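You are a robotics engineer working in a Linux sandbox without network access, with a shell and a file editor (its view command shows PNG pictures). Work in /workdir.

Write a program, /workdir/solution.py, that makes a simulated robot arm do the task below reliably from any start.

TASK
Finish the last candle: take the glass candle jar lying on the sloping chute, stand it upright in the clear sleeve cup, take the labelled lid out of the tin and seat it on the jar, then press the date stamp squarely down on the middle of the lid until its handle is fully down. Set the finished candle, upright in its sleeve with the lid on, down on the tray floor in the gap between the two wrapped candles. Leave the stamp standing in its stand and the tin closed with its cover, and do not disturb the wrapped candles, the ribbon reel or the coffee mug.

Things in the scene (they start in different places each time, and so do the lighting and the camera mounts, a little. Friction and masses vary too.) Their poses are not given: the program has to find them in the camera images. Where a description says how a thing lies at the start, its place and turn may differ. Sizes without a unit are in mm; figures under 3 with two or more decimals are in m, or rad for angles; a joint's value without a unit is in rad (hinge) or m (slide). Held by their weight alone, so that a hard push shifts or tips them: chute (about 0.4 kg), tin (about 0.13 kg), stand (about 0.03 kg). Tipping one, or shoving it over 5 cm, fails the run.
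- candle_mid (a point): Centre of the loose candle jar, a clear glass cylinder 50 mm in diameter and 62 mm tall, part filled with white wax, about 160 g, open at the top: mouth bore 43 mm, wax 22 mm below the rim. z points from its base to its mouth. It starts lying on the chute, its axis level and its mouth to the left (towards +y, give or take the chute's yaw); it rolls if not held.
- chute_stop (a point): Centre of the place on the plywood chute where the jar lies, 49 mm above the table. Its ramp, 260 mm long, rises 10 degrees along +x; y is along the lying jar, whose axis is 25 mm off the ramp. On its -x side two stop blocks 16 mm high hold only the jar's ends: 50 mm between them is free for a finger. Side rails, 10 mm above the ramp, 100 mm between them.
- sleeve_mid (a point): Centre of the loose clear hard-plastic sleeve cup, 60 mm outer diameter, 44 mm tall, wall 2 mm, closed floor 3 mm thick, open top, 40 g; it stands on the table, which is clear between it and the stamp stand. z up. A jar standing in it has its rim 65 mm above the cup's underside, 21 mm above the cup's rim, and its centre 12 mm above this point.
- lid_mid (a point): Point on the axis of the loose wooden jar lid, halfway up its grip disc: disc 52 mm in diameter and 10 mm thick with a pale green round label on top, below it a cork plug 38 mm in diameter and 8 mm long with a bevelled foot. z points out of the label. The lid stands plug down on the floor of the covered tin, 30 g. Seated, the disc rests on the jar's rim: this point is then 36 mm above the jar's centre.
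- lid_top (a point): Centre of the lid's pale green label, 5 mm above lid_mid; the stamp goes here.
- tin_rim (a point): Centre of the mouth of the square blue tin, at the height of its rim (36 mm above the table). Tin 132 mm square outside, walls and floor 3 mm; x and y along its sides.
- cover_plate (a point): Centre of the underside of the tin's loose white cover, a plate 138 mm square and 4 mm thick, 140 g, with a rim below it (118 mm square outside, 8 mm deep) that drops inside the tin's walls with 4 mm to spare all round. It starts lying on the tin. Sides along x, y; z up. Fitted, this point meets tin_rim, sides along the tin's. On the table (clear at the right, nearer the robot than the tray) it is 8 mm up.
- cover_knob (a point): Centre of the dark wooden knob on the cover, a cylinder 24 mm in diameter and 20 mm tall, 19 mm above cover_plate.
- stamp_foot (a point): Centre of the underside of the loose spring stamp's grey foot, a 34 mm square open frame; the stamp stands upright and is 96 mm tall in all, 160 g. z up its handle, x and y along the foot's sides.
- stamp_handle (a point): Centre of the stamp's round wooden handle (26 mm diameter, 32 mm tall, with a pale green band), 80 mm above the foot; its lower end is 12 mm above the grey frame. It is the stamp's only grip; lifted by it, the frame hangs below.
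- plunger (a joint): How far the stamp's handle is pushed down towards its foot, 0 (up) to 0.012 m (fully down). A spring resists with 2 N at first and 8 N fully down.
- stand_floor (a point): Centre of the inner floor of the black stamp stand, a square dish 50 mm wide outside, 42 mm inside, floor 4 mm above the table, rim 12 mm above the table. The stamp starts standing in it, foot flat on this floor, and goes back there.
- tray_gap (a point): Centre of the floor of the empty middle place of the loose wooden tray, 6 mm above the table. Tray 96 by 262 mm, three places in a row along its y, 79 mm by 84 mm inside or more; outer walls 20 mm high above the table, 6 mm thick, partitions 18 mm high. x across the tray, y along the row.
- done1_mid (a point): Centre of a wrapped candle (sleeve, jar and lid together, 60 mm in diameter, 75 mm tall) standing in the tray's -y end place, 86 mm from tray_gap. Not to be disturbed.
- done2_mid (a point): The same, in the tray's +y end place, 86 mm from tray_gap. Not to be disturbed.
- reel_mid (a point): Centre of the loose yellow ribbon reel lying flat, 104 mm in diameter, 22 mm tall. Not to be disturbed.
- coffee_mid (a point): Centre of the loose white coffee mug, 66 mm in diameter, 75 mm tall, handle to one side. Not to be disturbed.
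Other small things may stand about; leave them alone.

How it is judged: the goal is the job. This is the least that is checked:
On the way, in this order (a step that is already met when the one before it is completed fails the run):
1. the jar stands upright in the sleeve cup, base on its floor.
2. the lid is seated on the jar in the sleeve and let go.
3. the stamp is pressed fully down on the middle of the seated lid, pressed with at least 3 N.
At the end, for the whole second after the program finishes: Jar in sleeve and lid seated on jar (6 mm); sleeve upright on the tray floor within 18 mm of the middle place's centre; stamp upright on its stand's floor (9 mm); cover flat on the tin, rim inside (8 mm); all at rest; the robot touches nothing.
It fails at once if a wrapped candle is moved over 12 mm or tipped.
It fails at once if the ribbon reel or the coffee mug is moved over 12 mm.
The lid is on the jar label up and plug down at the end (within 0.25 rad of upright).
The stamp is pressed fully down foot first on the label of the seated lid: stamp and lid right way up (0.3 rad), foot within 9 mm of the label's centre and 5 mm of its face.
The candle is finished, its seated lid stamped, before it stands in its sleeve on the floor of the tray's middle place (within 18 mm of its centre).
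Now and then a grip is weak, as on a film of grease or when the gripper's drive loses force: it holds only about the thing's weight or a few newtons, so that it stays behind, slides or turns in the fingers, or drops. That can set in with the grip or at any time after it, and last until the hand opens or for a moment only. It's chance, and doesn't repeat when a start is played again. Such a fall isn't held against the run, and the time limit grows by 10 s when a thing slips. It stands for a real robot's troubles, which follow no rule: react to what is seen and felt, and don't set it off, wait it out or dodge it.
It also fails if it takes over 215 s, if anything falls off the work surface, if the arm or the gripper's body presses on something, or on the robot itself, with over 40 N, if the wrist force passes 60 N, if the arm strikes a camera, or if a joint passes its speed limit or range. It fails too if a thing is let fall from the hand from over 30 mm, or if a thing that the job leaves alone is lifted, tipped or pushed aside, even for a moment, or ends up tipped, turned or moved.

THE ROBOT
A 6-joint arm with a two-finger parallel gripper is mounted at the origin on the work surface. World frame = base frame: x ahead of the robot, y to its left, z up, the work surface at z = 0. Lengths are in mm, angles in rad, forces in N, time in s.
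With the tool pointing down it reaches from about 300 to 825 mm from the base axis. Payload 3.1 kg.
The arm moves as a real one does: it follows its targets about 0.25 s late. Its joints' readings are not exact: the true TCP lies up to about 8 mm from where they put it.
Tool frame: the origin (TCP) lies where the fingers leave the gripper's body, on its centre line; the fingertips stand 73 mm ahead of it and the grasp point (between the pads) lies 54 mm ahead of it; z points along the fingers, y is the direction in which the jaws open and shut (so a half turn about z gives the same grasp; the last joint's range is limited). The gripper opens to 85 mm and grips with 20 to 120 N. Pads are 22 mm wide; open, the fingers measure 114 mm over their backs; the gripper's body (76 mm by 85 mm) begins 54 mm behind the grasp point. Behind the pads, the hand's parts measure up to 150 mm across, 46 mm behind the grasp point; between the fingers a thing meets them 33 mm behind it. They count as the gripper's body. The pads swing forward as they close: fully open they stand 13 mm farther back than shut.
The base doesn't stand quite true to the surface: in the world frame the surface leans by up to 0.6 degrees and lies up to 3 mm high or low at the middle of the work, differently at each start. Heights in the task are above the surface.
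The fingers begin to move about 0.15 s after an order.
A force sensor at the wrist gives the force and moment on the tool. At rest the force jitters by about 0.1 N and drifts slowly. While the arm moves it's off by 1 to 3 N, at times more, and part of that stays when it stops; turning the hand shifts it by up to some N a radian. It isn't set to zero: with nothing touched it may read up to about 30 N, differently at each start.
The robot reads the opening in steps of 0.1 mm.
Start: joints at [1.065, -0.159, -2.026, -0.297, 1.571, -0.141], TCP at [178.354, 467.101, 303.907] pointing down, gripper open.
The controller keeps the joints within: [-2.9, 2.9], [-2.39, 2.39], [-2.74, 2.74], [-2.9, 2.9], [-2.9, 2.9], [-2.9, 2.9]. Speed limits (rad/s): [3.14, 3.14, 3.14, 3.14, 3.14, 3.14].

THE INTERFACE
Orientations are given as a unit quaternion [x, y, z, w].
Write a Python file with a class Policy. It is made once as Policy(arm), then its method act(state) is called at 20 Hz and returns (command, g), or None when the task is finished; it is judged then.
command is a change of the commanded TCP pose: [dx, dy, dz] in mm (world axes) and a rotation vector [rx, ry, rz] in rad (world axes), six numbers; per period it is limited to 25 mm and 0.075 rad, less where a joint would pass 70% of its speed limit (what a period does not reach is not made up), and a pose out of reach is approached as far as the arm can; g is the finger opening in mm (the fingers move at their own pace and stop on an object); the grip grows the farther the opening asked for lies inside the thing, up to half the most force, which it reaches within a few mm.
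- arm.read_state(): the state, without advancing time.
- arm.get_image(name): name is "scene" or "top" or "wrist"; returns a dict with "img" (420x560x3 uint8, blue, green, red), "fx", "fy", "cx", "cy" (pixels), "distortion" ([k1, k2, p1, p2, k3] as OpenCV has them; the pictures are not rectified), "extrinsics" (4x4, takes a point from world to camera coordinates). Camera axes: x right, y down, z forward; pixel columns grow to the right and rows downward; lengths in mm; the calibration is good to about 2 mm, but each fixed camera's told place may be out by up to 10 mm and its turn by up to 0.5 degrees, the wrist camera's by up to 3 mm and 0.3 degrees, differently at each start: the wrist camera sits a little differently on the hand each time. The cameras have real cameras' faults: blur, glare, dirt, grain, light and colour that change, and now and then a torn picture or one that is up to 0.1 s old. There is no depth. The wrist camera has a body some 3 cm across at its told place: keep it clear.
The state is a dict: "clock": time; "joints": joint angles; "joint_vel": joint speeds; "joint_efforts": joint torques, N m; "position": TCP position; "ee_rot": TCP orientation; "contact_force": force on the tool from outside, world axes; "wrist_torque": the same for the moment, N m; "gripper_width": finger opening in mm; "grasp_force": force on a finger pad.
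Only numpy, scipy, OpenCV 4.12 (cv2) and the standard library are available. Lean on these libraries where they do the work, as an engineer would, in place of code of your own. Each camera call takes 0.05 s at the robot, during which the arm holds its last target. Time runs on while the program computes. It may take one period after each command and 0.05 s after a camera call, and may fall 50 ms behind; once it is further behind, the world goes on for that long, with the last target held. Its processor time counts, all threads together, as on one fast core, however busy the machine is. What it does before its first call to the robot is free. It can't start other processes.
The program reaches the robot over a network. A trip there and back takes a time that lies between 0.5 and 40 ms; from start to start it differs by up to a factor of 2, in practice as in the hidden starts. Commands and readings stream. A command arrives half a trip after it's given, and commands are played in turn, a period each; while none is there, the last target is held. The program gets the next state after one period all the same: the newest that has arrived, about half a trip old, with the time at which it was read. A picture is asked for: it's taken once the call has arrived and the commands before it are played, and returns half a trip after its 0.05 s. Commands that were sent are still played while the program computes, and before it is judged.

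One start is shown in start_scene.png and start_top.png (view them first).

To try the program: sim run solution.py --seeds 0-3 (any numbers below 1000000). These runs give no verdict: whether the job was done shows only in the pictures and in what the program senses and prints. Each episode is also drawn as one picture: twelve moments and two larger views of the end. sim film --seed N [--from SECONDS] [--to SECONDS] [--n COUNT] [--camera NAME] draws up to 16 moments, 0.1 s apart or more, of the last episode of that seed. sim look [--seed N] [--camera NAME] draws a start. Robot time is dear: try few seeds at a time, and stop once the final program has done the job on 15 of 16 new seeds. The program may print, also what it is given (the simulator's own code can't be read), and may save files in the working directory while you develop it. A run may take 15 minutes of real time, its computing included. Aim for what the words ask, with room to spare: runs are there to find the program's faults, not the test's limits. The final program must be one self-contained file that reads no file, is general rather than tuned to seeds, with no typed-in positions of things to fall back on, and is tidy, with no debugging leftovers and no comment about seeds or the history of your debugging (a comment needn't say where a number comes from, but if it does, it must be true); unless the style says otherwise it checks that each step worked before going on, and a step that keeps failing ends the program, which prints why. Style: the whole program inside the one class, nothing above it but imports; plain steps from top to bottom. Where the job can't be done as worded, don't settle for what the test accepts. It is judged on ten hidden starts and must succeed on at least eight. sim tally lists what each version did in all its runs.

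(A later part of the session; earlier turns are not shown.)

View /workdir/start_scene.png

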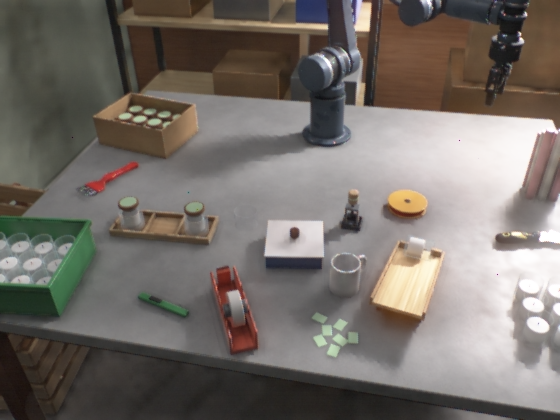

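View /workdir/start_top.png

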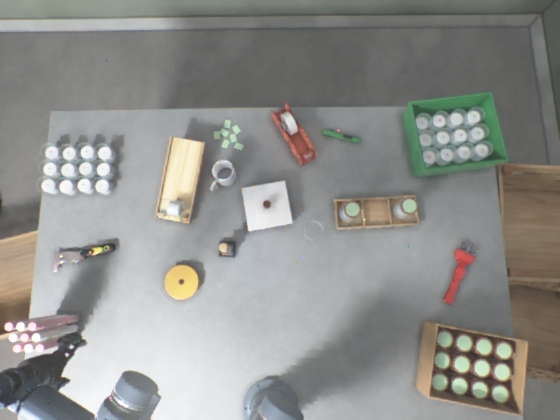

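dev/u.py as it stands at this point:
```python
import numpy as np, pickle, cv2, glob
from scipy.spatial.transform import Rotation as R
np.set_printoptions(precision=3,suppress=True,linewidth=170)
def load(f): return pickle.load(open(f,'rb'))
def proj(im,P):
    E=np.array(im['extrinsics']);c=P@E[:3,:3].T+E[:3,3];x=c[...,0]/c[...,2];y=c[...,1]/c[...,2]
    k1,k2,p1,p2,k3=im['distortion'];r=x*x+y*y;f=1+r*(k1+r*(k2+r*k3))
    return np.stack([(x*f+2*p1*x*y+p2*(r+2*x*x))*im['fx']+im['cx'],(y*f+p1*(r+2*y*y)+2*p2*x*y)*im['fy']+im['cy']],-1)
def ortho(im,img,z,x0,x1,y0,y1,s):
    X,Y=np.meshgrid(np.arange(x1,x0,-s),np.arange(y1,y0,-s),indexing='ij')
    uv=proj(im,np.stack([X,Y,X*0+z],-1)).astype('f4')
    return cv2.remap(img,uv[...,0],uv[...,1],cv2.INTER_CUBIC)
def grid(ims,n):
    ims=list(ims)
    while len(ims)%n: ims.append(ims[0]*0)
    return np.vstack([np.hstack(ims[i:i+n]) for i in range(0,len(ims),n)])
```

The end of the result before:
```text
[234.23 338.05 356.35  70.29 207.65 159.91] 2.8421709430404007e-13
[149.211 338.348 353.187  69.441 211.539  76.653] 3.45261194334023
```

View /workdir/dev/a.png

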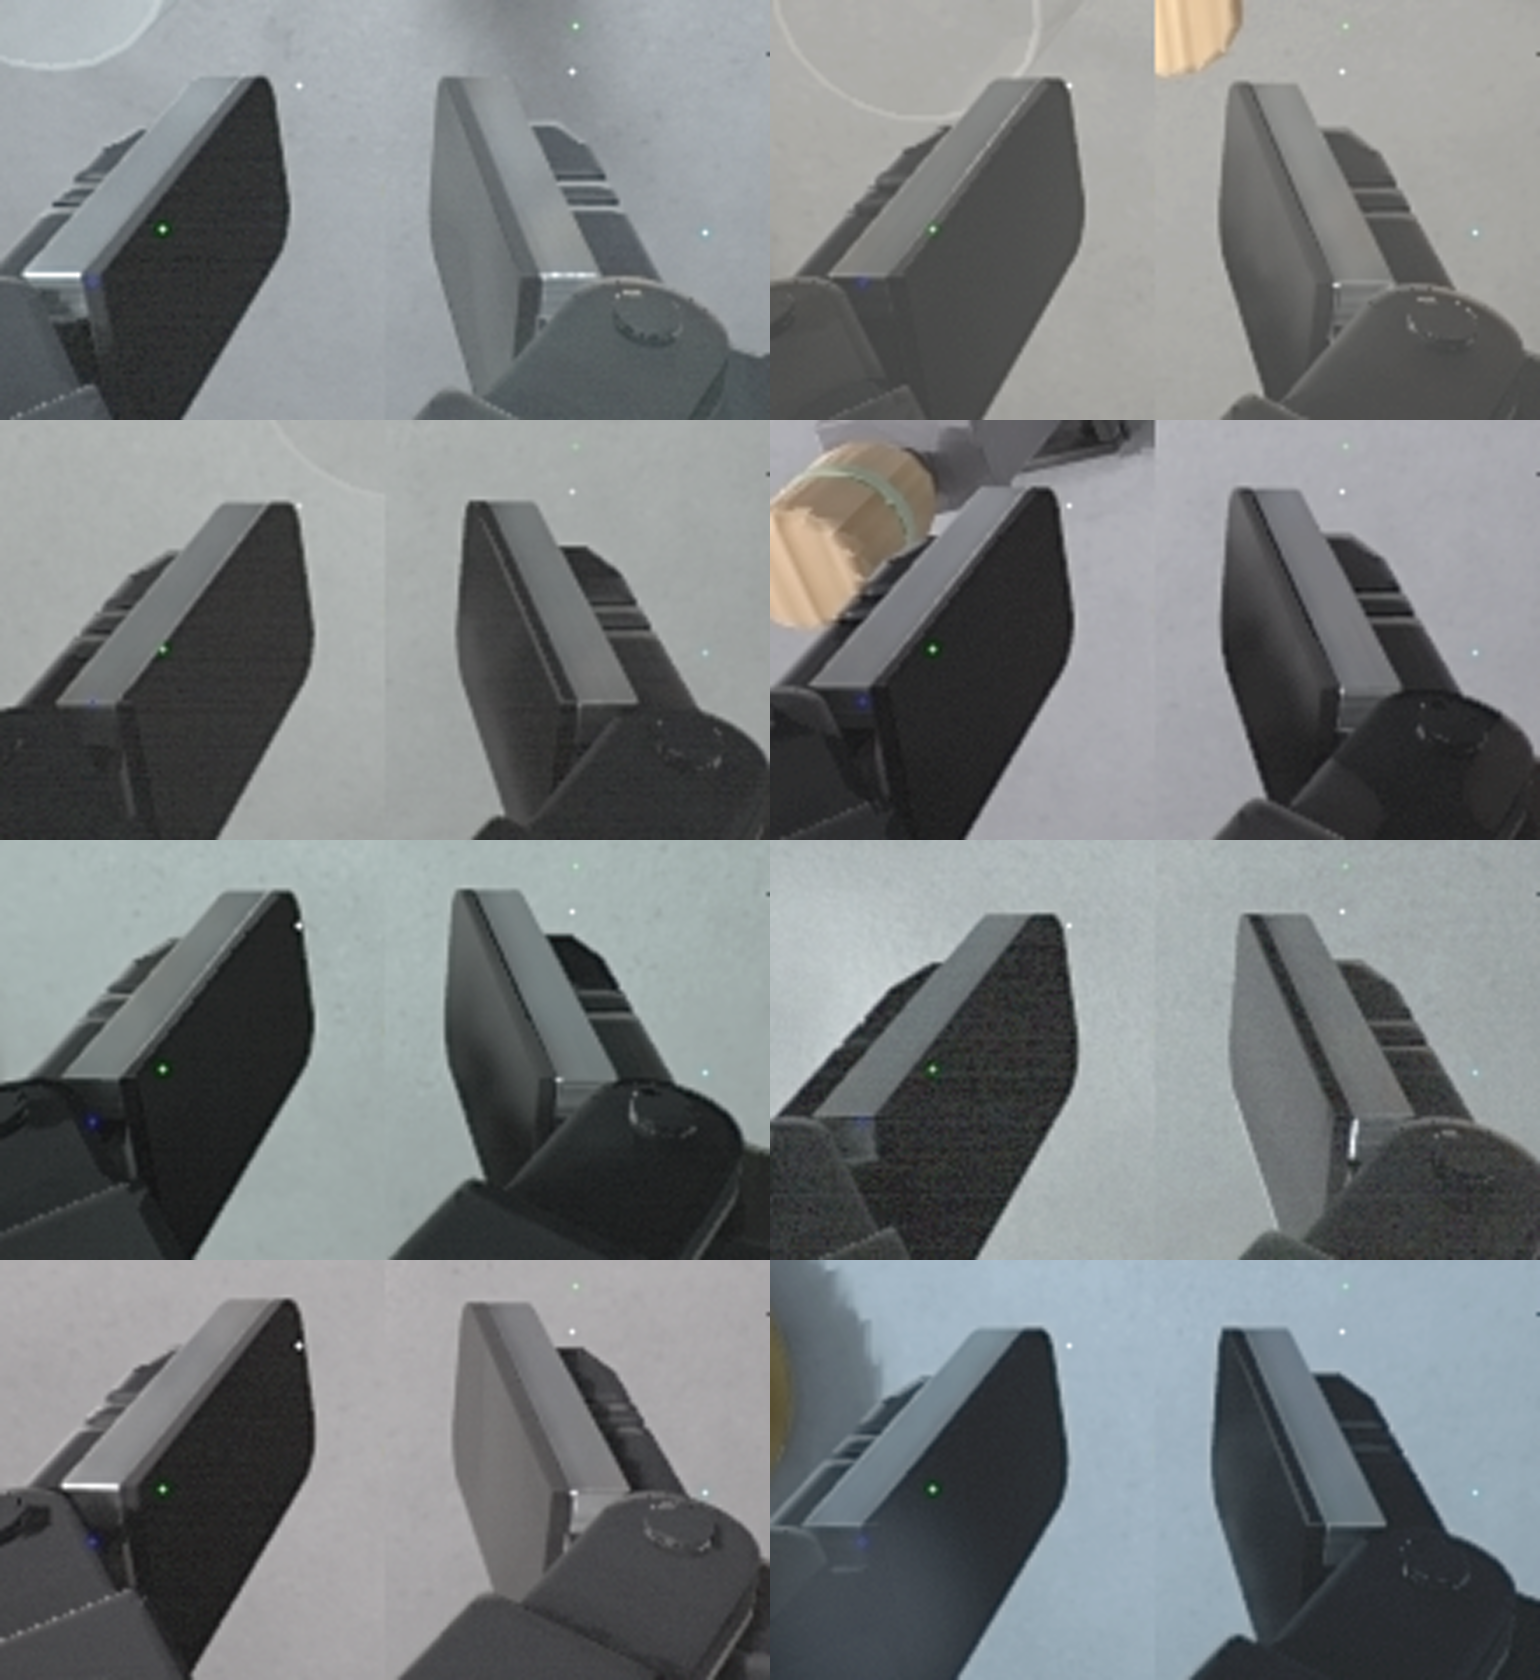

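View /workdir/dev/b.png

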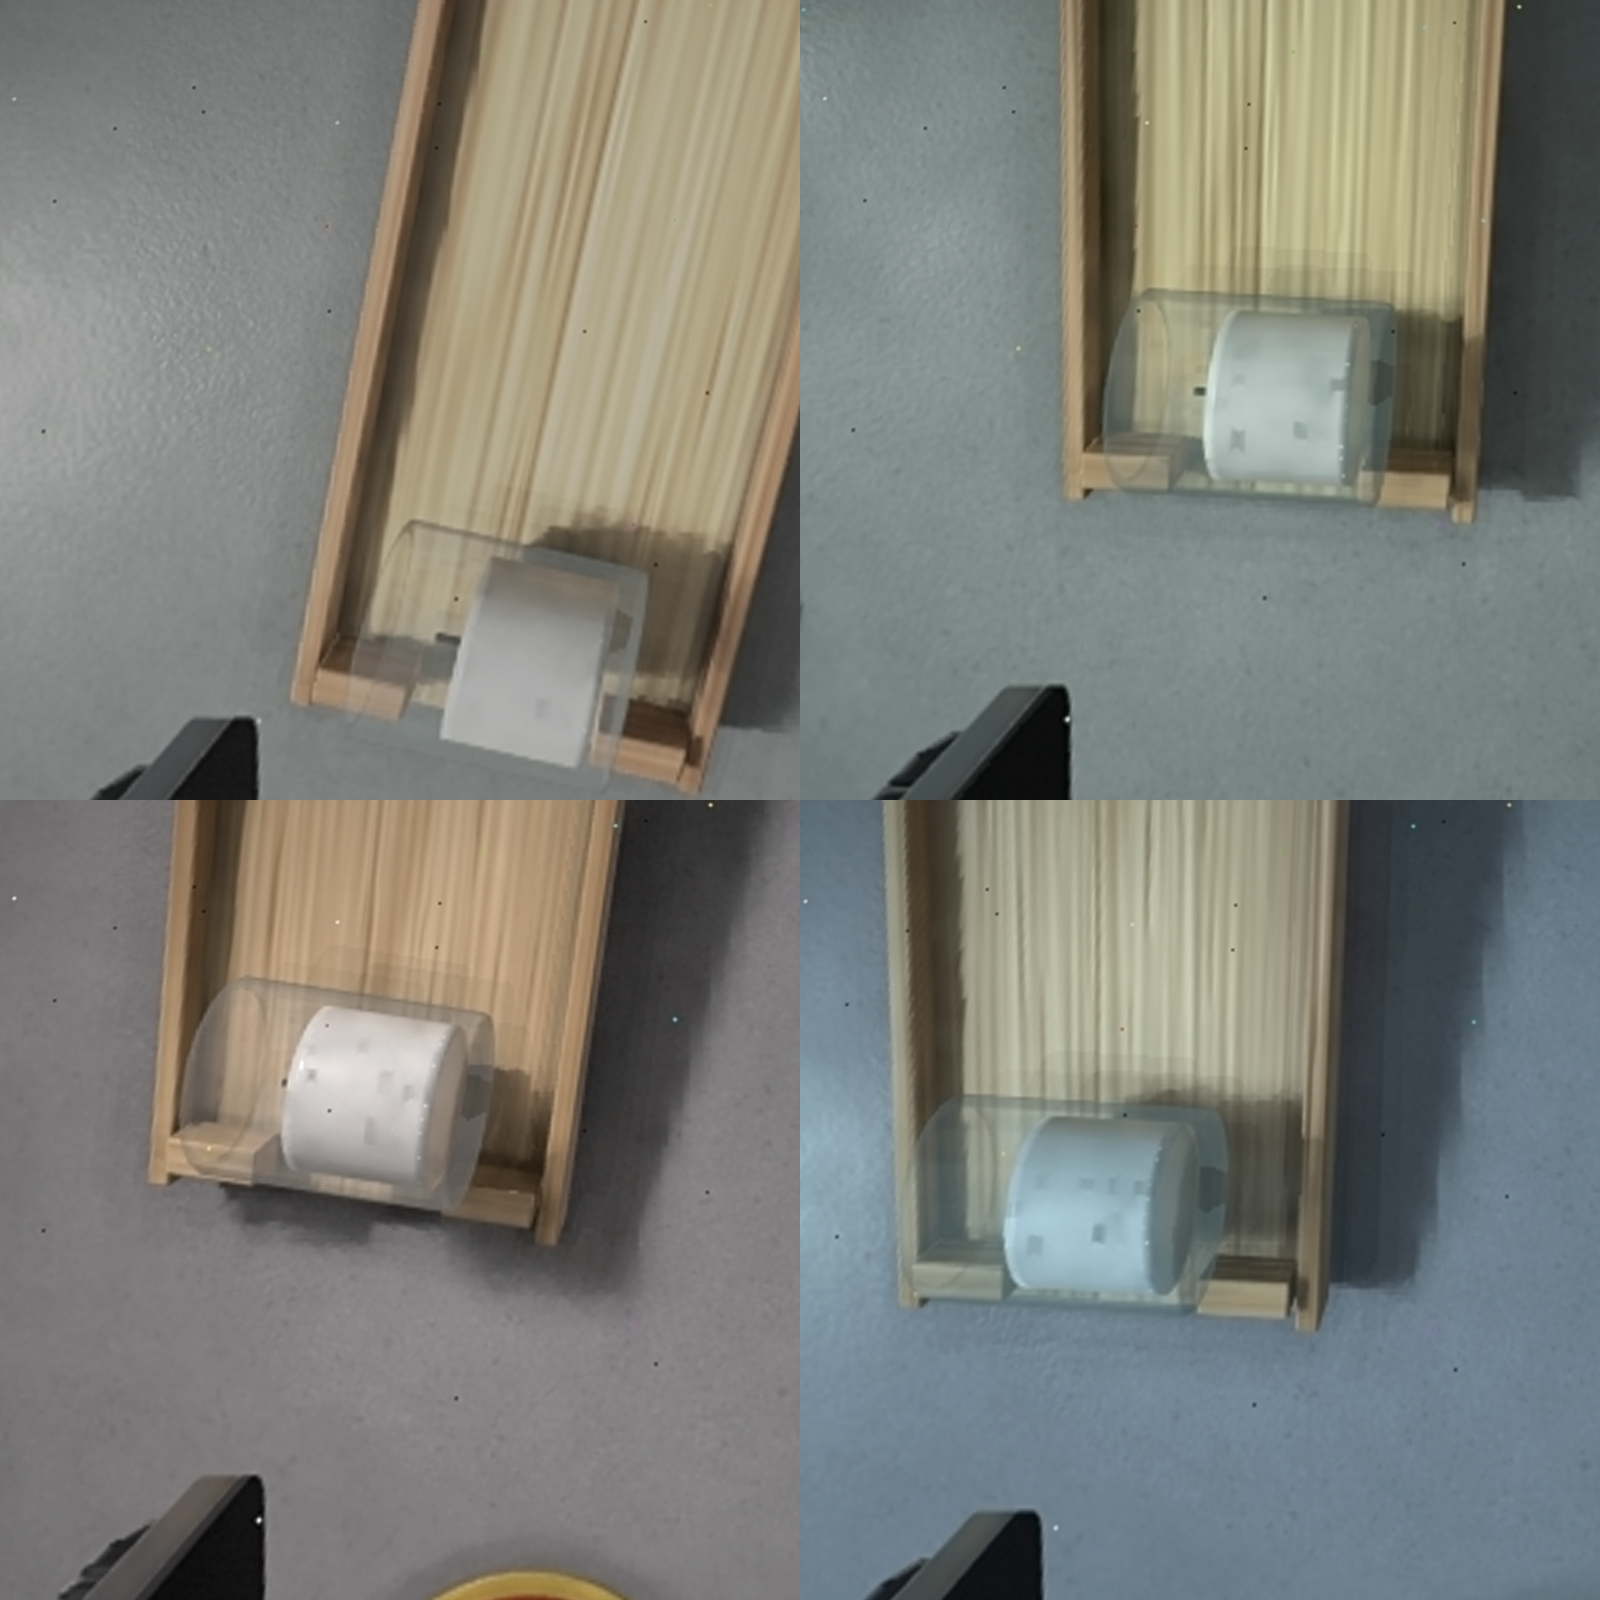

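```bash
cd /workdir/dev; cat > vis.py <<'E'
from u import *
from scipy.optimize import minimize
import time
LIGHT=np.array([1,1,1])/3; WARM=np.array([-1,0,1.]); GREEN=np.array([0,1,-1.]); BLUE=np.array([1.,0,0])
def rows(p,n,c,soft,signed=1):
    k=len(p); return np.c_[p,np.broadcast_to(n,(k,3)),np.tile(np.r_[np.array(c)/soft,signed],(k,1))]
def ring(r,z,c,soft=.1,n=32,at=(0,0),signed=1):
    a=np.arange(n)*2*np.pi/n+.1; d=np.c_[np.cos(a),np.sin(a),0*a]
    return rows(r*d+[*at,z],d,c,soft,signed)
def line(a,b,nrm,c,soft=.1,n=8,signed=1):
    return rows(np.linspace(a,b,n),nrm,c,soft,signed)
def box(hx,hy,z,c,soft=.1,n=10):
    return np.vstack([line((s*hx,-.9*hy,z),(s*hx,.9*hy,z),(s,0,0),c,soft,n) for s in(1,-1)]+[line((-.9*hx,s*hy,z),(.9*hx,s*hy,z),(0,s,0),c,soft,n) for s in(1,-1)])
def view(ims,st=None,shift=None):
    im=ims[-1];K=np.array([[im['fx'],0,im['cx']],[0,im['fy'],im['cy']],[0,0,1]])
    img=cv2.undistort(np.median([i['img'] for i in ims],0).astype('f4'),K,np.array(im['distortion']))
    E=np.array(im['extrinsics'])
    v=dict(img=img,L=np.log(img+15),K=K,E=E)
    if st is not None:
        H=np.eye(4);H[:3,:3]=R.from_quat(st['ee_rot']).as_matrix();H[:3,3]=st['position'];v['H']=H
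        if shift is not None:
            S=np.eye(4);S[:3,3]=H[:3,:3]@shift; v['E']=E@S
    return v
def place(pts,poses):
    c,s=np.cos(poses[:,3:4]),np.sin(poses[:,3:4]);x,y,z=pts.T
    return np.stack([c*x-s*y+poses[:,0:1],s*x+c*y+poses[:,1:2],z+poses[:,2:3]],-1).astype('f4')
def scorer(v,m,near,blur):
    L=cv2.GaussianBlur(v['L'],(0,0),blur);P=v['K']@v['E'][:3]
    gap=1.2*blur*(P[2]@[*(np.array(near[:3])+m[:,:3].mean(0)),1])/v['K'][0,0]
    pts=np.vstack([m[:,:3]-gap*m[:,3:6],m[:,:3]+gap*m[:,3:6]]);k=len(m);w=m[:,6:9].astype('f4')
    def f(poses):
        uv=cv2.perspectiveTransform(place(pts,poses),P)
        c=cv2.remap(L,uv,None,cv2.INTER_LINEAR,borderValue=(np.nan,)*3)
        r=np.nan_to_num(np.einsum('mkc,kc->mk',c[:,:k]-c[:,k:],w));r=np.where(m[:,9]>0,r,abs(r))
        return (r/(1+abs(r))).mean(1)
    return f
def search(vs,m,c,span,step,blur):
    ax=[c[i]+np.arange(-int(span[i]/step[i]),int(span[i]/step[i])+1)*step[i] for i in range(4)]
    G=np.stack(np.meshgrid(*ax,indexing='ij'),-1).reshape(-1,4).astype('f4')
    fs=[scorer(v,m,c,blur) for v in vs]
    S=np.concatenate([sum(f(g) for f in fs) for g in np.array_split(G,len(G)//2000+1)])/len(vs)
    return G,S
def refine(vs,m,c,step,blur):
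    fs=[scorer(v,m,c,blur) for v in vs];B=np.diag(step)[np.nonzero(step)[0]];k=len(B)
    o=minimize(lambda u:-sum(f((c+u@B)[None])[0] for f in fs)/len(vs),np.zeros(k),method='Nelder-Mead',options=dict(initial_simplex=np.r_[np.zeros((1,k)),np.eye(k)],xatol=.03,fatol=1e-3))
    return c+o.x@B,-o.fun
def draw(img,v,m,p,sc=1,col=(0,0,255)):
    uv=cv2.perspectiveTransform(place(m[:,:3],np.array([p])),v['K']@v['E'][:3])[0]
    for q in uv: cv2.circle(img,tuple(int(t) for t in ((q+.5)*sc-.5)*16),12,col,-1,cv2.LINE_AA,4)
def show(v,sc=1):
    i=v['img'];return cv2.resize(np.clip(i/np.median(i)*125,0,255).astype('u1'),None,fx=sc,fy=sc,interpolation=cv2.INTER_CUBIC)
t=np.tan(np.radians(10))
M=dict(
 cover=box(69,69,40,BLUE,.1),
 tray=np.vstack([box(48,131,20,WARM)]+[ring(22,81,GREEN,.05,16,(0,s*86)) for s in(1,-1)]),
 chute=np.vstack([line((-25,s*55,30),(220,s*55,73),(0,s,0),WARM,n=16) for s in(1,-1)]+[line((228,-50,66),(228,50,66),(1,0,0),WARM),line((-30,-50,30),(-30,50,30),(-1,0,0),WARM)]),
 stamp=np.vstack([box(25,25,12,-LIGHT,.2,5),ring(13,100,WARM,.1,20)]),
 reel=ring(52,22,WARM,.3),
 sleeve=np.vstack([ring(30,44,LIGHT,.02,48),ring(28,44,-LIGHT,.02,48)]),
 fingers=np.vstack([np.vstack([line((-8,s*42.7,60),(8,s*42.7,60),(0,-s,0),-LIGHT,.2,12),line((-11,s*42.7,38),(-11,s*42.7,56),(0,-s,0),-LIGHT,.2,12),line((11,s*44.5,60),(11,s*49,60),(1,0,0),-LIGHT,.2,10)]) for s in(1,-1)]),
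)
if __name__=='__main__':
  out=[]
  for k,f in enumerate(sorted(glob.glob('data/p1_*'))):
    log,pics=load(f)
    top=view([p[2] for p in pics if p[1]=='top'][:3]);sc=view([p[2] for p in pics if p[1]=='scene'][:3]);img=show(top,2)
    for n,span,step in(('cover',(250,450,0,.8),(8,8,1,.13)),('tray',(250,450,0,.6),(8,8,1,.08)),('chute',(250,450,0,.6),(8,8,1,.06)),('stamp',(250,450,0,.8),(6,6,1,.4)),('reel',(300,450,0,0),(8,8,1,1))):
        t0=time.time();G,S=search([top],M[n],np.array([550,0,0,0.]),span,step,1.5)
        b=G[S.argmax()];far=np.hypot(*(G[:,:2]-b[:2]).T)>60
        p,q=refine([top],M[n],b,(3,3,0,.03),.8);draw(img,top,M[n],p,2)
        print(k,n,p,'%.2f coarse %.2f second %.2f t %.2f'%(q,S.max(),S[far].max(),time.time()-t0))
    for tag in('s0','s1','s2'):
        w=[p for p in pics if p[0]==tag];v=view([p[2] for p in w],w[-1][3]);vt=dict(v,E=v['E']@v['H'])
        G,S=search([vt],M['fingers'],np.zeros(4),(5,5,6,0),(1,1,2,1),1.5);p,q=refine([vt],M['fingers'],G[S.argmax()],(.5,.5,1,0),.8);print('   fingers',p,q)
        if tag=='s1':
            t0=time.time();G,S=search([v],M['sleeve'],np.array([460,0,0,0.]),(130,220,0,0),(1.2,1.2,1,1),1.);b=G[S.argmax()];far=np.hypot(*(G[:,:2]-b[:2]).T)>15
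            p,q=refine([v],M['sleeve'],b,(1,1,2,0),.8);print('   sleeve',p,'%.2f coarse %.2f second %.2f t %.2f'%(q,S.max(),S[far].max(),time.time()-t0));draw(img,top,M['sleeve'][:48:4],p,2)
    out.append(img[200:680,250:950])
  cv2.imwrite('a.png',grid(out,2))
E
OPENCV_FOR_THREADS_NUM=1 OMP_NUM_THREADS=1 python3 vis.py
```

View /workdir/dev/a.png

```text
0 cover [586.081  32.993   0.      0.016] 0.67 coarse 0.67 second 0.34 t 0.40
0 tray [ 627.968 -235.265    0.      -0.174] 0.57 coarse 0.63 second 0.30 t 1.27
0 chute [488.691 309.37    0.      0.154] 0.51 coarse 0.57 second 0.39 t 0.80
0 stamp [461.422 -68.171   0.     -0.163] 0.50 coarse 0.49 second 0.42 t 0.31
0 reel [334.279 297.363   0.     -0.008] 0.38 coarse 0.49 second 0.31 t 0.04
   fingers [-2.889 -1.044 -2.037  0.   ] 0.5518226623535156
   fingers [-2.871 -1.105 -1.928  0.   ] 0.48640167713165283
   sleeve [423.353 150.491   1.938   0.   ] 0.70 coarse 0.62 second 0.23 t 0.96
   fingers [-2.924 -1.109 -1.956  0.   ] 0.49801814556121826
1 cover [577.577 -16.145   0.     -0.177] 0.77 coarse 0.77 second 0.40 t 0.39
1 tray [ 635.194 -288.782    0.       0.182] 0.63 coarse 0.69 second 0.35 t 0.89
1 chute [481.215 280.455   0.     -0.177] 0.52 coarse 0.60 second 0.42 t 0.80
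1 stamp [443.411 -52.825   0.      0.171] 0.59 coarse 0.59 second 0.45 t 0.26
1 reel [330.114 278.953   0.      0.029] 0.46 coarse 0.56 second 0.37 t 0.05
   fingers [-3.962  1.302 -1.102  0.   ] 0.5613462328910828
   fingers [-3.921  1.323 -1.131  0.   ] 0.5451439619064331
   sleeve [406.767 132.634  -0.955   0.   ] 0.61 coarse 0.57 second 0.18 t 1.51
   fingers [-3.85   1.312 -0.908  0.   ] 0.5312168002128601
2 cover [656.211  19.608   0.     -0.249] 0.70 coarse 0.69 second 0.35 t 0.50
2 tray [ 611.19  -303.227    0.       0.041] 0.64 coarse 0.68 second 0.30 t 0.99
2 chute [490.53  309.947   0.     -0.251] 0.43 coarse 0.52 second 0.39 t 0.86
2 stamp [ 515.818 -131.015    0.       0.386] 0.53 coarse 0.55 second 0.43 t 0.29
2 reel [363.354 309.456   0.      0.04 ] 0.41 coarse 0.51 second 0.35 t 0.05
   fingers [-3.226  1.973 -2.87   0.   ] 0.644566535949707
   fingers [-3.109  1.963 -2.976  0.   ] 0.65085768699646
   sleeve [420.251  72.481   3.977   0.   ] 0.56 coarse 0.40 second 0.20 t 1.03
   fingers [-3.191  1.946 -2.889  0.   ] 0.6317009329795837
3 cover [602.375  43.099   0.      0.008] 0.72 coarse 0.71 second 0.35 t 0.41
3 tray [ 647.783 -309.618    0.       0.143] 0.61 coarse 0.66 second 0.33 t 0.91
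3 chute [462.516 259.859   0.      0.055] 0.53 coarse 0.56 second 0.40 t 1.06
3 stamp [404.749 117.327   0.      0.213] 0.57 coarse 0.60 second 0.47 t 0.28
3 reel [328.137 304.686   0.     -0.012] 0.44 coarse 0.53 second 0.36 t 0.05
   fingers [-1.406  1.06  -3.148  0.   ] 0.6465844511985779
   fingers [-1.363  1.06  -3.04   0.   ] 0.5709916949272156
   sleeve [ 445.894 -141.216   -7.446    0.   ] 0.50 coarse 0.28 second 0.17 t 1.12
   fingers [-1.401  1.022 -3.096  0.   ] 0.6562821269035339
4 cover [681.987  82.738   0.     -0.014] 0.73 coarse 0.71 second 0.40 t 0.41
4 tray [ 616.205 -303.337    0.       0.081] 0.67 coarse 0.72 second 0.32 t 0.80
4 chute [535.05  314.938   0.     -0.091] 0.51 coarse 0.57 second 0.34 t 0.74
4 stamp [512.377 110.376   0.      0.422] 0.54 coarse 0.56 second 0.45 t 0.25
4 reel [329.711 269.811   0.      0.029] 0.45 coarse 0.54 second 0.35 t 0.05
   fingers [-1.182  1.009  0.389  0.   ] 0.6668154001235962
   fingers [-1.15   1.011  0.426  0.   ] 0.656747579574585
   sleeve [ 517.24  -133.175   -3.448    0.   ] 0.54 coarse 0.38 second 0.20 t 0.87
   fingers [-1.145  1.004  0.384  0.   ] 0.6573771238327026
5 cover [595.926  -0.415   0.      0.182] 0.75 coarse 0.74 second 0.37 t 0.40
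5 tray [ 631.614 -283.865    0.       0.194] 0.63 coarse 0.66 second 0.34 t 0.77
5 chute [512.021 310.284   0.      0.037] 0.52 coarse 0.59 second 0.39 t 0.79
5 stamp [ 488.127 -164.879    0.       0.279] 0.49 coarse 0.51 second 0.42 t 0.28
5 reel [390.711 264.648   0.      0.013] 0.44 coarse 0.55 second 0.36 t 0.04
   fingers [-1.561  1.973 -4.263  0.   ] 0.5835253596305847
   fingers [-1.485  1.982 -4.299  0.   ] 0.5744287967681885
   sleeve [450.572 153.625   5.547   0.   ] 0.38 coarse 0.25 second 0.20 t 1.76
   fingers [-1.48   2.011 -4.097  0.   ] 0.49287503957748413
6 cover [654.872 118.268   0.     -0.141] 0.60 coarse 0.62 second 0.32 t 0.48
6 tray [ 551.148 -323.016    0.       0.147] 0.56 coarse 0.62 second 0.27 t 0.90
6 chute [564.454 345.596   0.     -0.172] 0.45 coarse 0.51 second 0.29 t 0.84
6 stamp [490.153  77.084   0.      0.279] 0.54 coarse 0.58 second 0.40 t 0.28
6 reel [370.519 310.041   0.      0.05 ] 0.42 coarse 0.52 second 0.34 t 0.04
   fingers [ 0.405  1.562 -0.176  0.   ] 0.5174538493156433
   fingers [ 0.511  1.582 -0.33   0.   ] 0.5488268136978149
   sleeve [ 496.806 -118.341   -7.267    0.   ] 0.62 coarse 0.39 second 0.17 t 0.91
   fingers [ 0.504  1.555 -0.365  0.   ] 0.5549162030220032
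7 cover [614.507  71.573   0.     -0.115] 0.75 coarse 0.76 second 0.37 t 0.38
7 tray [ 547.782 -299.665    0.      -0.266] 0.66 coarse 0.70 second 0.26 t 0.85
7 chute [538.558 356.75    0.     -0.08 ] 0.51 coarse 0.55 second 0.32 t 0.78
7 stamp [ 450.361 -143.671    0.       0.282] 0.57 coarse 0.57 second 0.45 t 0.28
7 reel [361.788 230.633   0.     -0.015] 0.44 coarse 0.54 second 0.34 t 0.05
   fingers [-1.737  0.196 -2.512  0.   ] 0.6145128011703491
   fingers [-1.675  0.196 -2.543  0.   ] 0.6498801112174988
   sleeve [469.177  81.552   0.634   0.   ] 0.43 coarse 0.34 second 0.18 t 0.98
   fingers [-1.6    0.232 -1.962  0.   ] 0.49330660700798035
```

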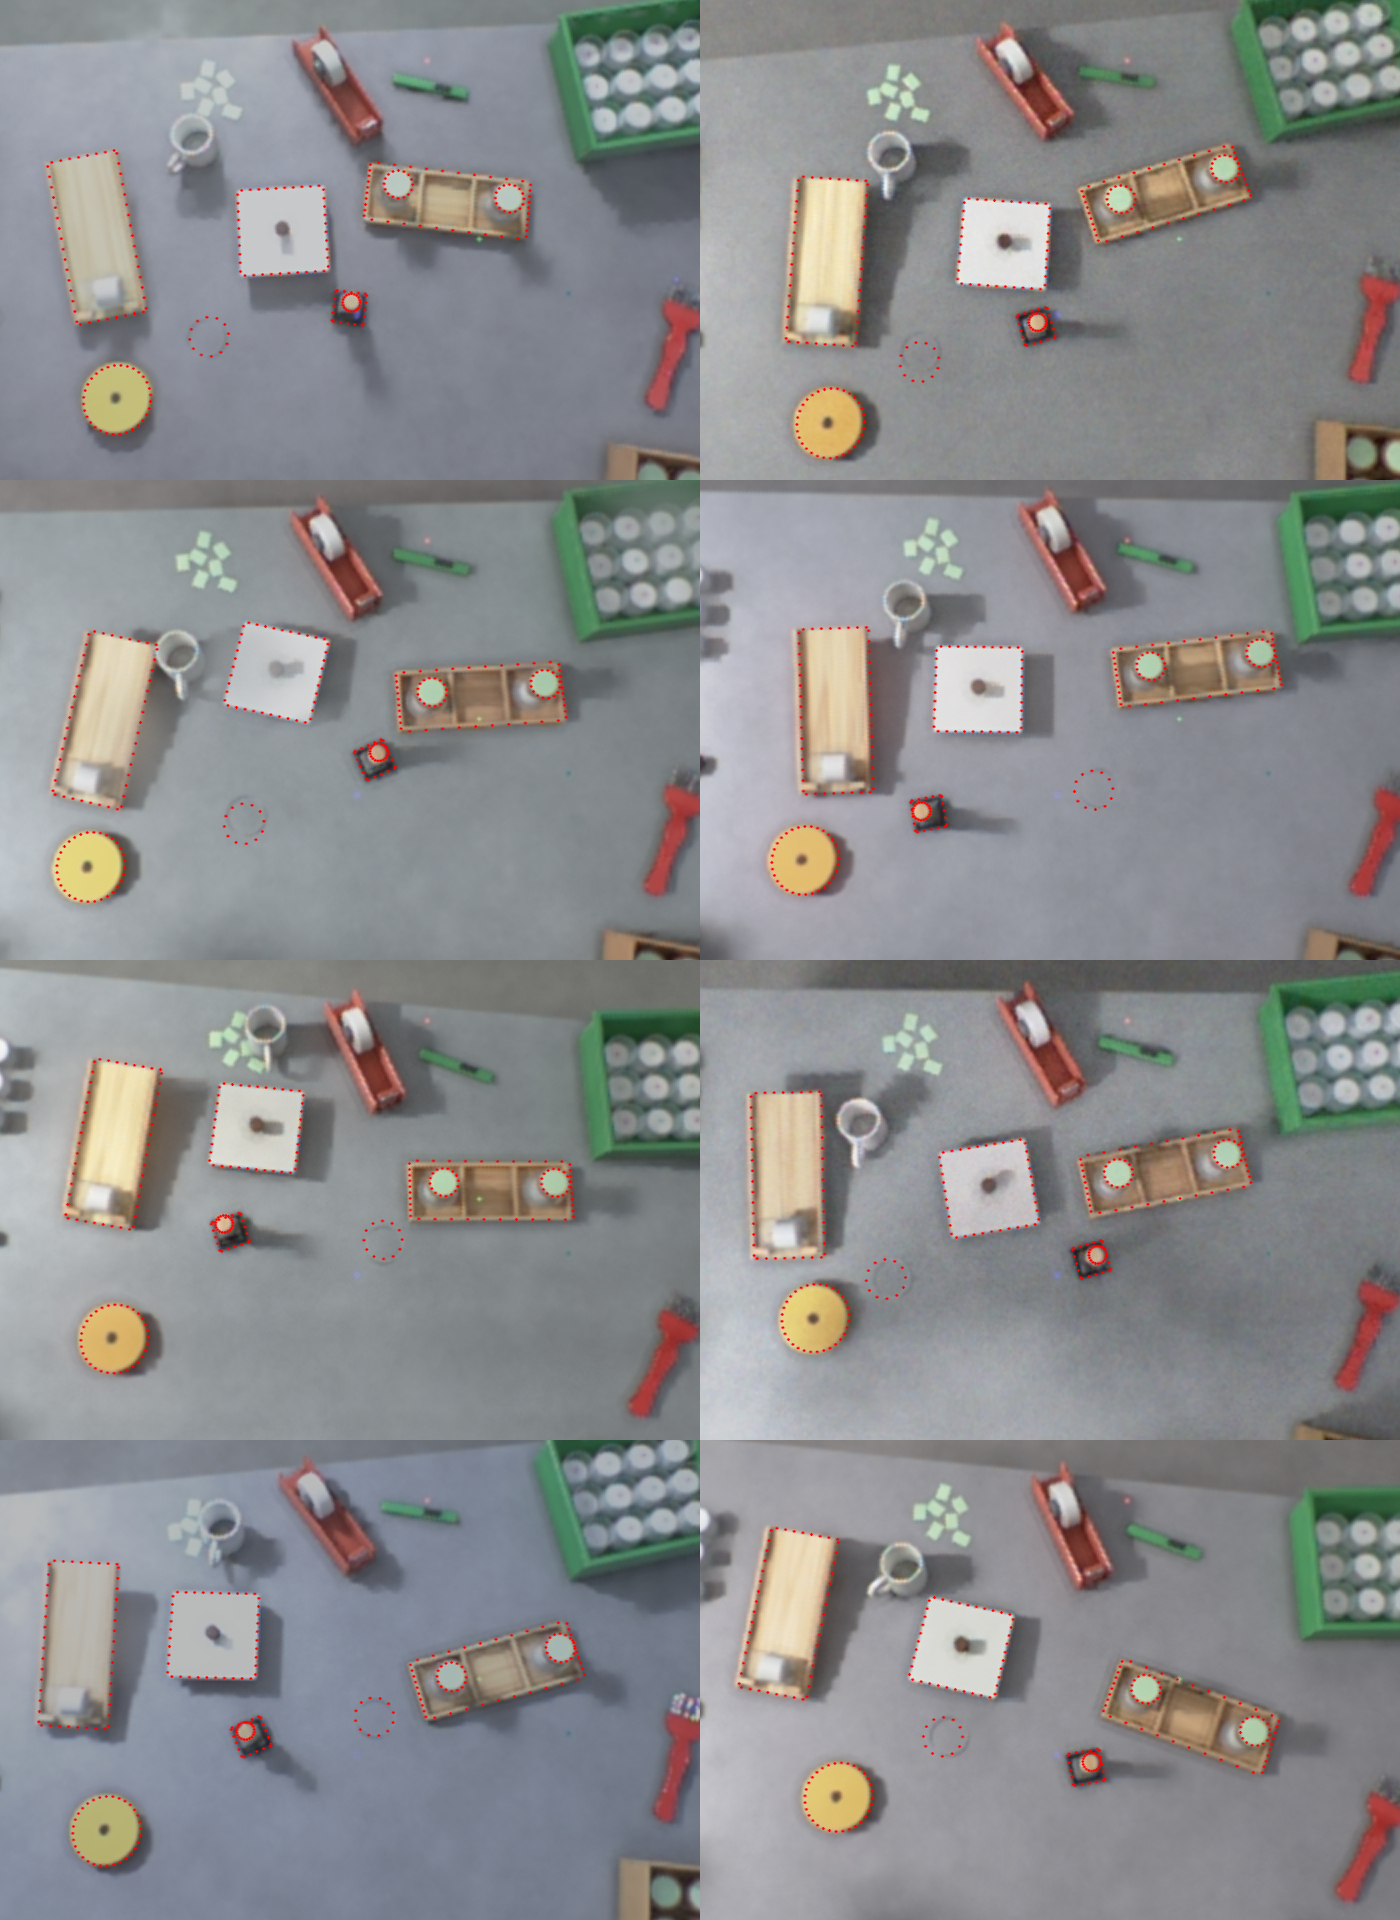

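```bash
cd /workdir; cat > dev/probe2.py <<'E'
import sys; sys.path.insert(0,'/workdir/dev')
from vis import *
class Policy:
    def __init__(s,arm):
        s.arm=arm; s.gen=None; s.log=[]; s.pics=[]; s.g=85;s.shift=None;s.tag=''
    def act(s,st):
        s.st=st
        if s.gen is None:
            s.p=np.array([178.354,467.101,303.907]); s.r=s.down(1.206); s.gen=s.run()
        s.log.append((st,s.p.copy(),s.r.as_quat(),s.tag))
        return next(s.gen,None)
    def move(s,p,r=None,v=300,w=1.0):
        r=s.r if r is None else r
        p=np.array(p,float);p0=s.p.copy();r0=s.r; d=(r*r0.inv()).as_rotvec()
        n=int(max(np.linalg.norm(p-p0)/v,np.linalg.norm(d)/w*1.1,0.3)*1.5*20)+1
        for i in range(1,n+1):
            u=i/n;u=u*u*(3-2*u)
            pn=p0+u*(p-p0);rn=R.from_rotvec(u*d)*r0
            c=np.r_[pn-s.p,(rn*s.r.inv()).as_rotvec()];s.p=pn;s.r=rn
            yield c,s.g
        yield from s.wait(.8)
    def wait(s,t):
        for i in range(int(t*20)): yield np.zeros(6),s.g
    def snap(s,n,tag,info=None):
        ims=[s.arm.get_image(n) for i in range(3)];st=s.arm.read_state();s.pics.append((tag,n,ims,st,info))
        return view(ims,st if n=='wrist' else None,s.shift)
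    def down(s,yaw): return R.from_euler('z',yaw)*R.from_euler('x',np.pi)
    def over(s,p,z,r): return np.array([p[0],p[1],z])-r.apply([78.4,14,-70])
    def touch(s,v,lim):
        f0=s.st['contact_force'][2]
        for i in range(200):
            if s.st['contact_force'][2]-f0>lim: break
            s.p=s.p-[0,0,v/20]; yield np.array([0,0,-v/20,0,0,0]),s.g
        yield from s.wait(.8)
    def run(s):
        top=s.snap('top','top');P={}
        for n,span,step in(('cover',(200,300,0,.8),(8,8,1,.13)),('chute',(150,450,0,.4),(8,8,1,.06)),('stamp',(150,250,0,.8),(6,6,1,.4))):
            G,S=search([top],M[n],np.array([500,0,0,0.]),span,step,1.5);P[n]=refine([top],M[n],G[S.argmax()],(3,3,0,.03),.8)[0]
        v=s.snap('wrist','fingers');vt=dict(v,E=v['E']@v['H'])
        G,S=search([vt],M['fingers'],np.zeros(4),(5,5,6,0),(1,1,2,1),1.5);p,q=refine([vt],M['fingers'],G[S.argmax()],(.5,.5,1,0),.8)
        s.shift=p[:3]-[-2,.3,-1.7];print(p,q)
        r=s.down(np.pi/2)
        yield from s.move(s.over(P['chute'],270,r),r); s.snap('wrist','jar',P['chute'])
        yield from s.move([460,0,230],s.down(0)); v=s.snap('wrist','survey')
        G,S=search([v],M['sleeve'],np.array([460,0,0,0.]),(100,200,0,0),(1.5,1.5,1,1),1.);P['sleeve']=G[S.argmax()]
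        for n,h in(('sleeve',270),('stamp',300)):
            yield from s.move(s.over(P[n],h,r),r); s.snap('wrist',n,P[n])
            yield from s.move([*P[n][:2],h-70],r); s.snap('wrist',n+'2',P[n])
        c=P['cover']
        for y in(np.pi/2,0,-np.pi/2):
            yield from s.move([*c[:2],210],s.down(y)); s.snap('wrist','cal',c)
        for t in (.35,-.35):
            r2=R.from_euler('x',t)*s.down(0)
            yield from s.move(np.r_[c[:2],40]-r2.apply([0,0,170]),r2); s.snap('wrist','cal',c)
        yield from s.move([*c[:2],210],r); v=s.snap('wrist','cal',c)
        G,S=search([v],M['cover'],c,(24,24,10,.1),(3,3,5,.03),3);c,q=refine([v],M['cover'],G[S.argmax()],(1,1,1,.01),.8);print(c,q)
        s.g=50
        yield from s.move([*c[:2],c[2]+40+70+8]); s.snap('wrist','open50');s.tag='touch'
        yield from s.touch(8,4); s.tag='touched';print('touch',s.st['position'],s.st['gripper_width'])
        yield from s.move(s.st['position']+[0,0,8]);s.g=10;s.tag='close'
        yield from s.wait(1.2);s.tag='lift'
        p0=s.p.copy()
        yield from s.move(p0+[0,0,90]);s.snap('wrist','heldcover');s.tag='carry'
        yield from s.move([380,-330,p0[2]+90]);s.tag='lower'
        yield from s.move([380,-330,p0[2]-28+12]);s.tag='touch2'
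        yield from s.touch(15,4);s.tag='open';s.g=85
        yield from s.wait(1.2);s.tag=''
        yield from s.move([380,-330,220]);s.snap('wrist','parked')
        yield from s.move([c[0],c[1]-20,200]);s.snap('wrist','tin',c);s.snap('top','top2')
        n=len(glob.glob('dev/data/p2_*'))
        pickle.dump((s.log,s.pics),open('dev/data/p2_%02d.pkl'%n,'wb'))
E
time sim run dev/probe2.py --seeds 0-3
```

```text
seed 0: ran (56.43 s, 0.65 s of it while the program computed)
  peaks (forces smoothed over 0.04 s; joint_speed as a share of its limit): {'wrist_N': 20.38, 'joint_speed': 0.31}
  printed:
    [-2.876  1.949 -3.49   0.   ] 0.5661866068840027
    [645.304  24.252   0.275  -0.238] 0.8041706085205078
    touch [646.756  24.204 111.495] 50.061
seed 1: ran (55.38 s, 0.56 s of it while the program computed)
  peaks (forces smoothed over 0.04 s; joint_speed as a share of its limit): {'wrist_N': 17.74, 'joint_speed': 0.32}
  printed:
    [-2.454 -0.951 -3.224  0.   ] 0.5571927428245544
    [590.577  23.802  -3.09    0.033] 0.7176030874252319
    touch [591.808  23.734 108.567] 50.061
seed 2: ran (55.13 s, 0.64 s of it while the program computed)
  peaks (forces smoothed over 0.04 s; joint_speed as a share of its limit): {'wrist_N': 22.95, 'joint_speed': 0.32}
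  printed:
    [-3.816  1.486 -1.697  0.   ] 0.4976998567581177
    [565.305 -12.58   -3.14   -0.168] 0.7770004272460938
    touch [566.833 -12.774 107.886] 50.061
seed 3: ran (55.9 s, 0.52 s of it while the program computed)
  peaks (forces smoothed over 0.04 s; joint_speed as a share of its limit): {'wrist_N': 22.07, 'joint_speed': 0.37}
  printed:
    [-0.962  1.163 -3.92   0.   ] 0.6124078035354614
    [597.952  53.794  -5.162   0.017] 0.7604864835739136
    touch [599.245  53.807 106.257] 50.061
seed 0 drawn, picture: /workdir/pics/film_14_0.png
seed 1 drawn, picture: /workdir/pics/film_14_1.png
seed 2 drawn, picture: /workdir/pics/film_14_2.png
seed 3 drawn, picture: /workdir/pics/film_14_3.png
4 run

real	4m12.348s
user	0m0.079s
sys	0m0.017s
```

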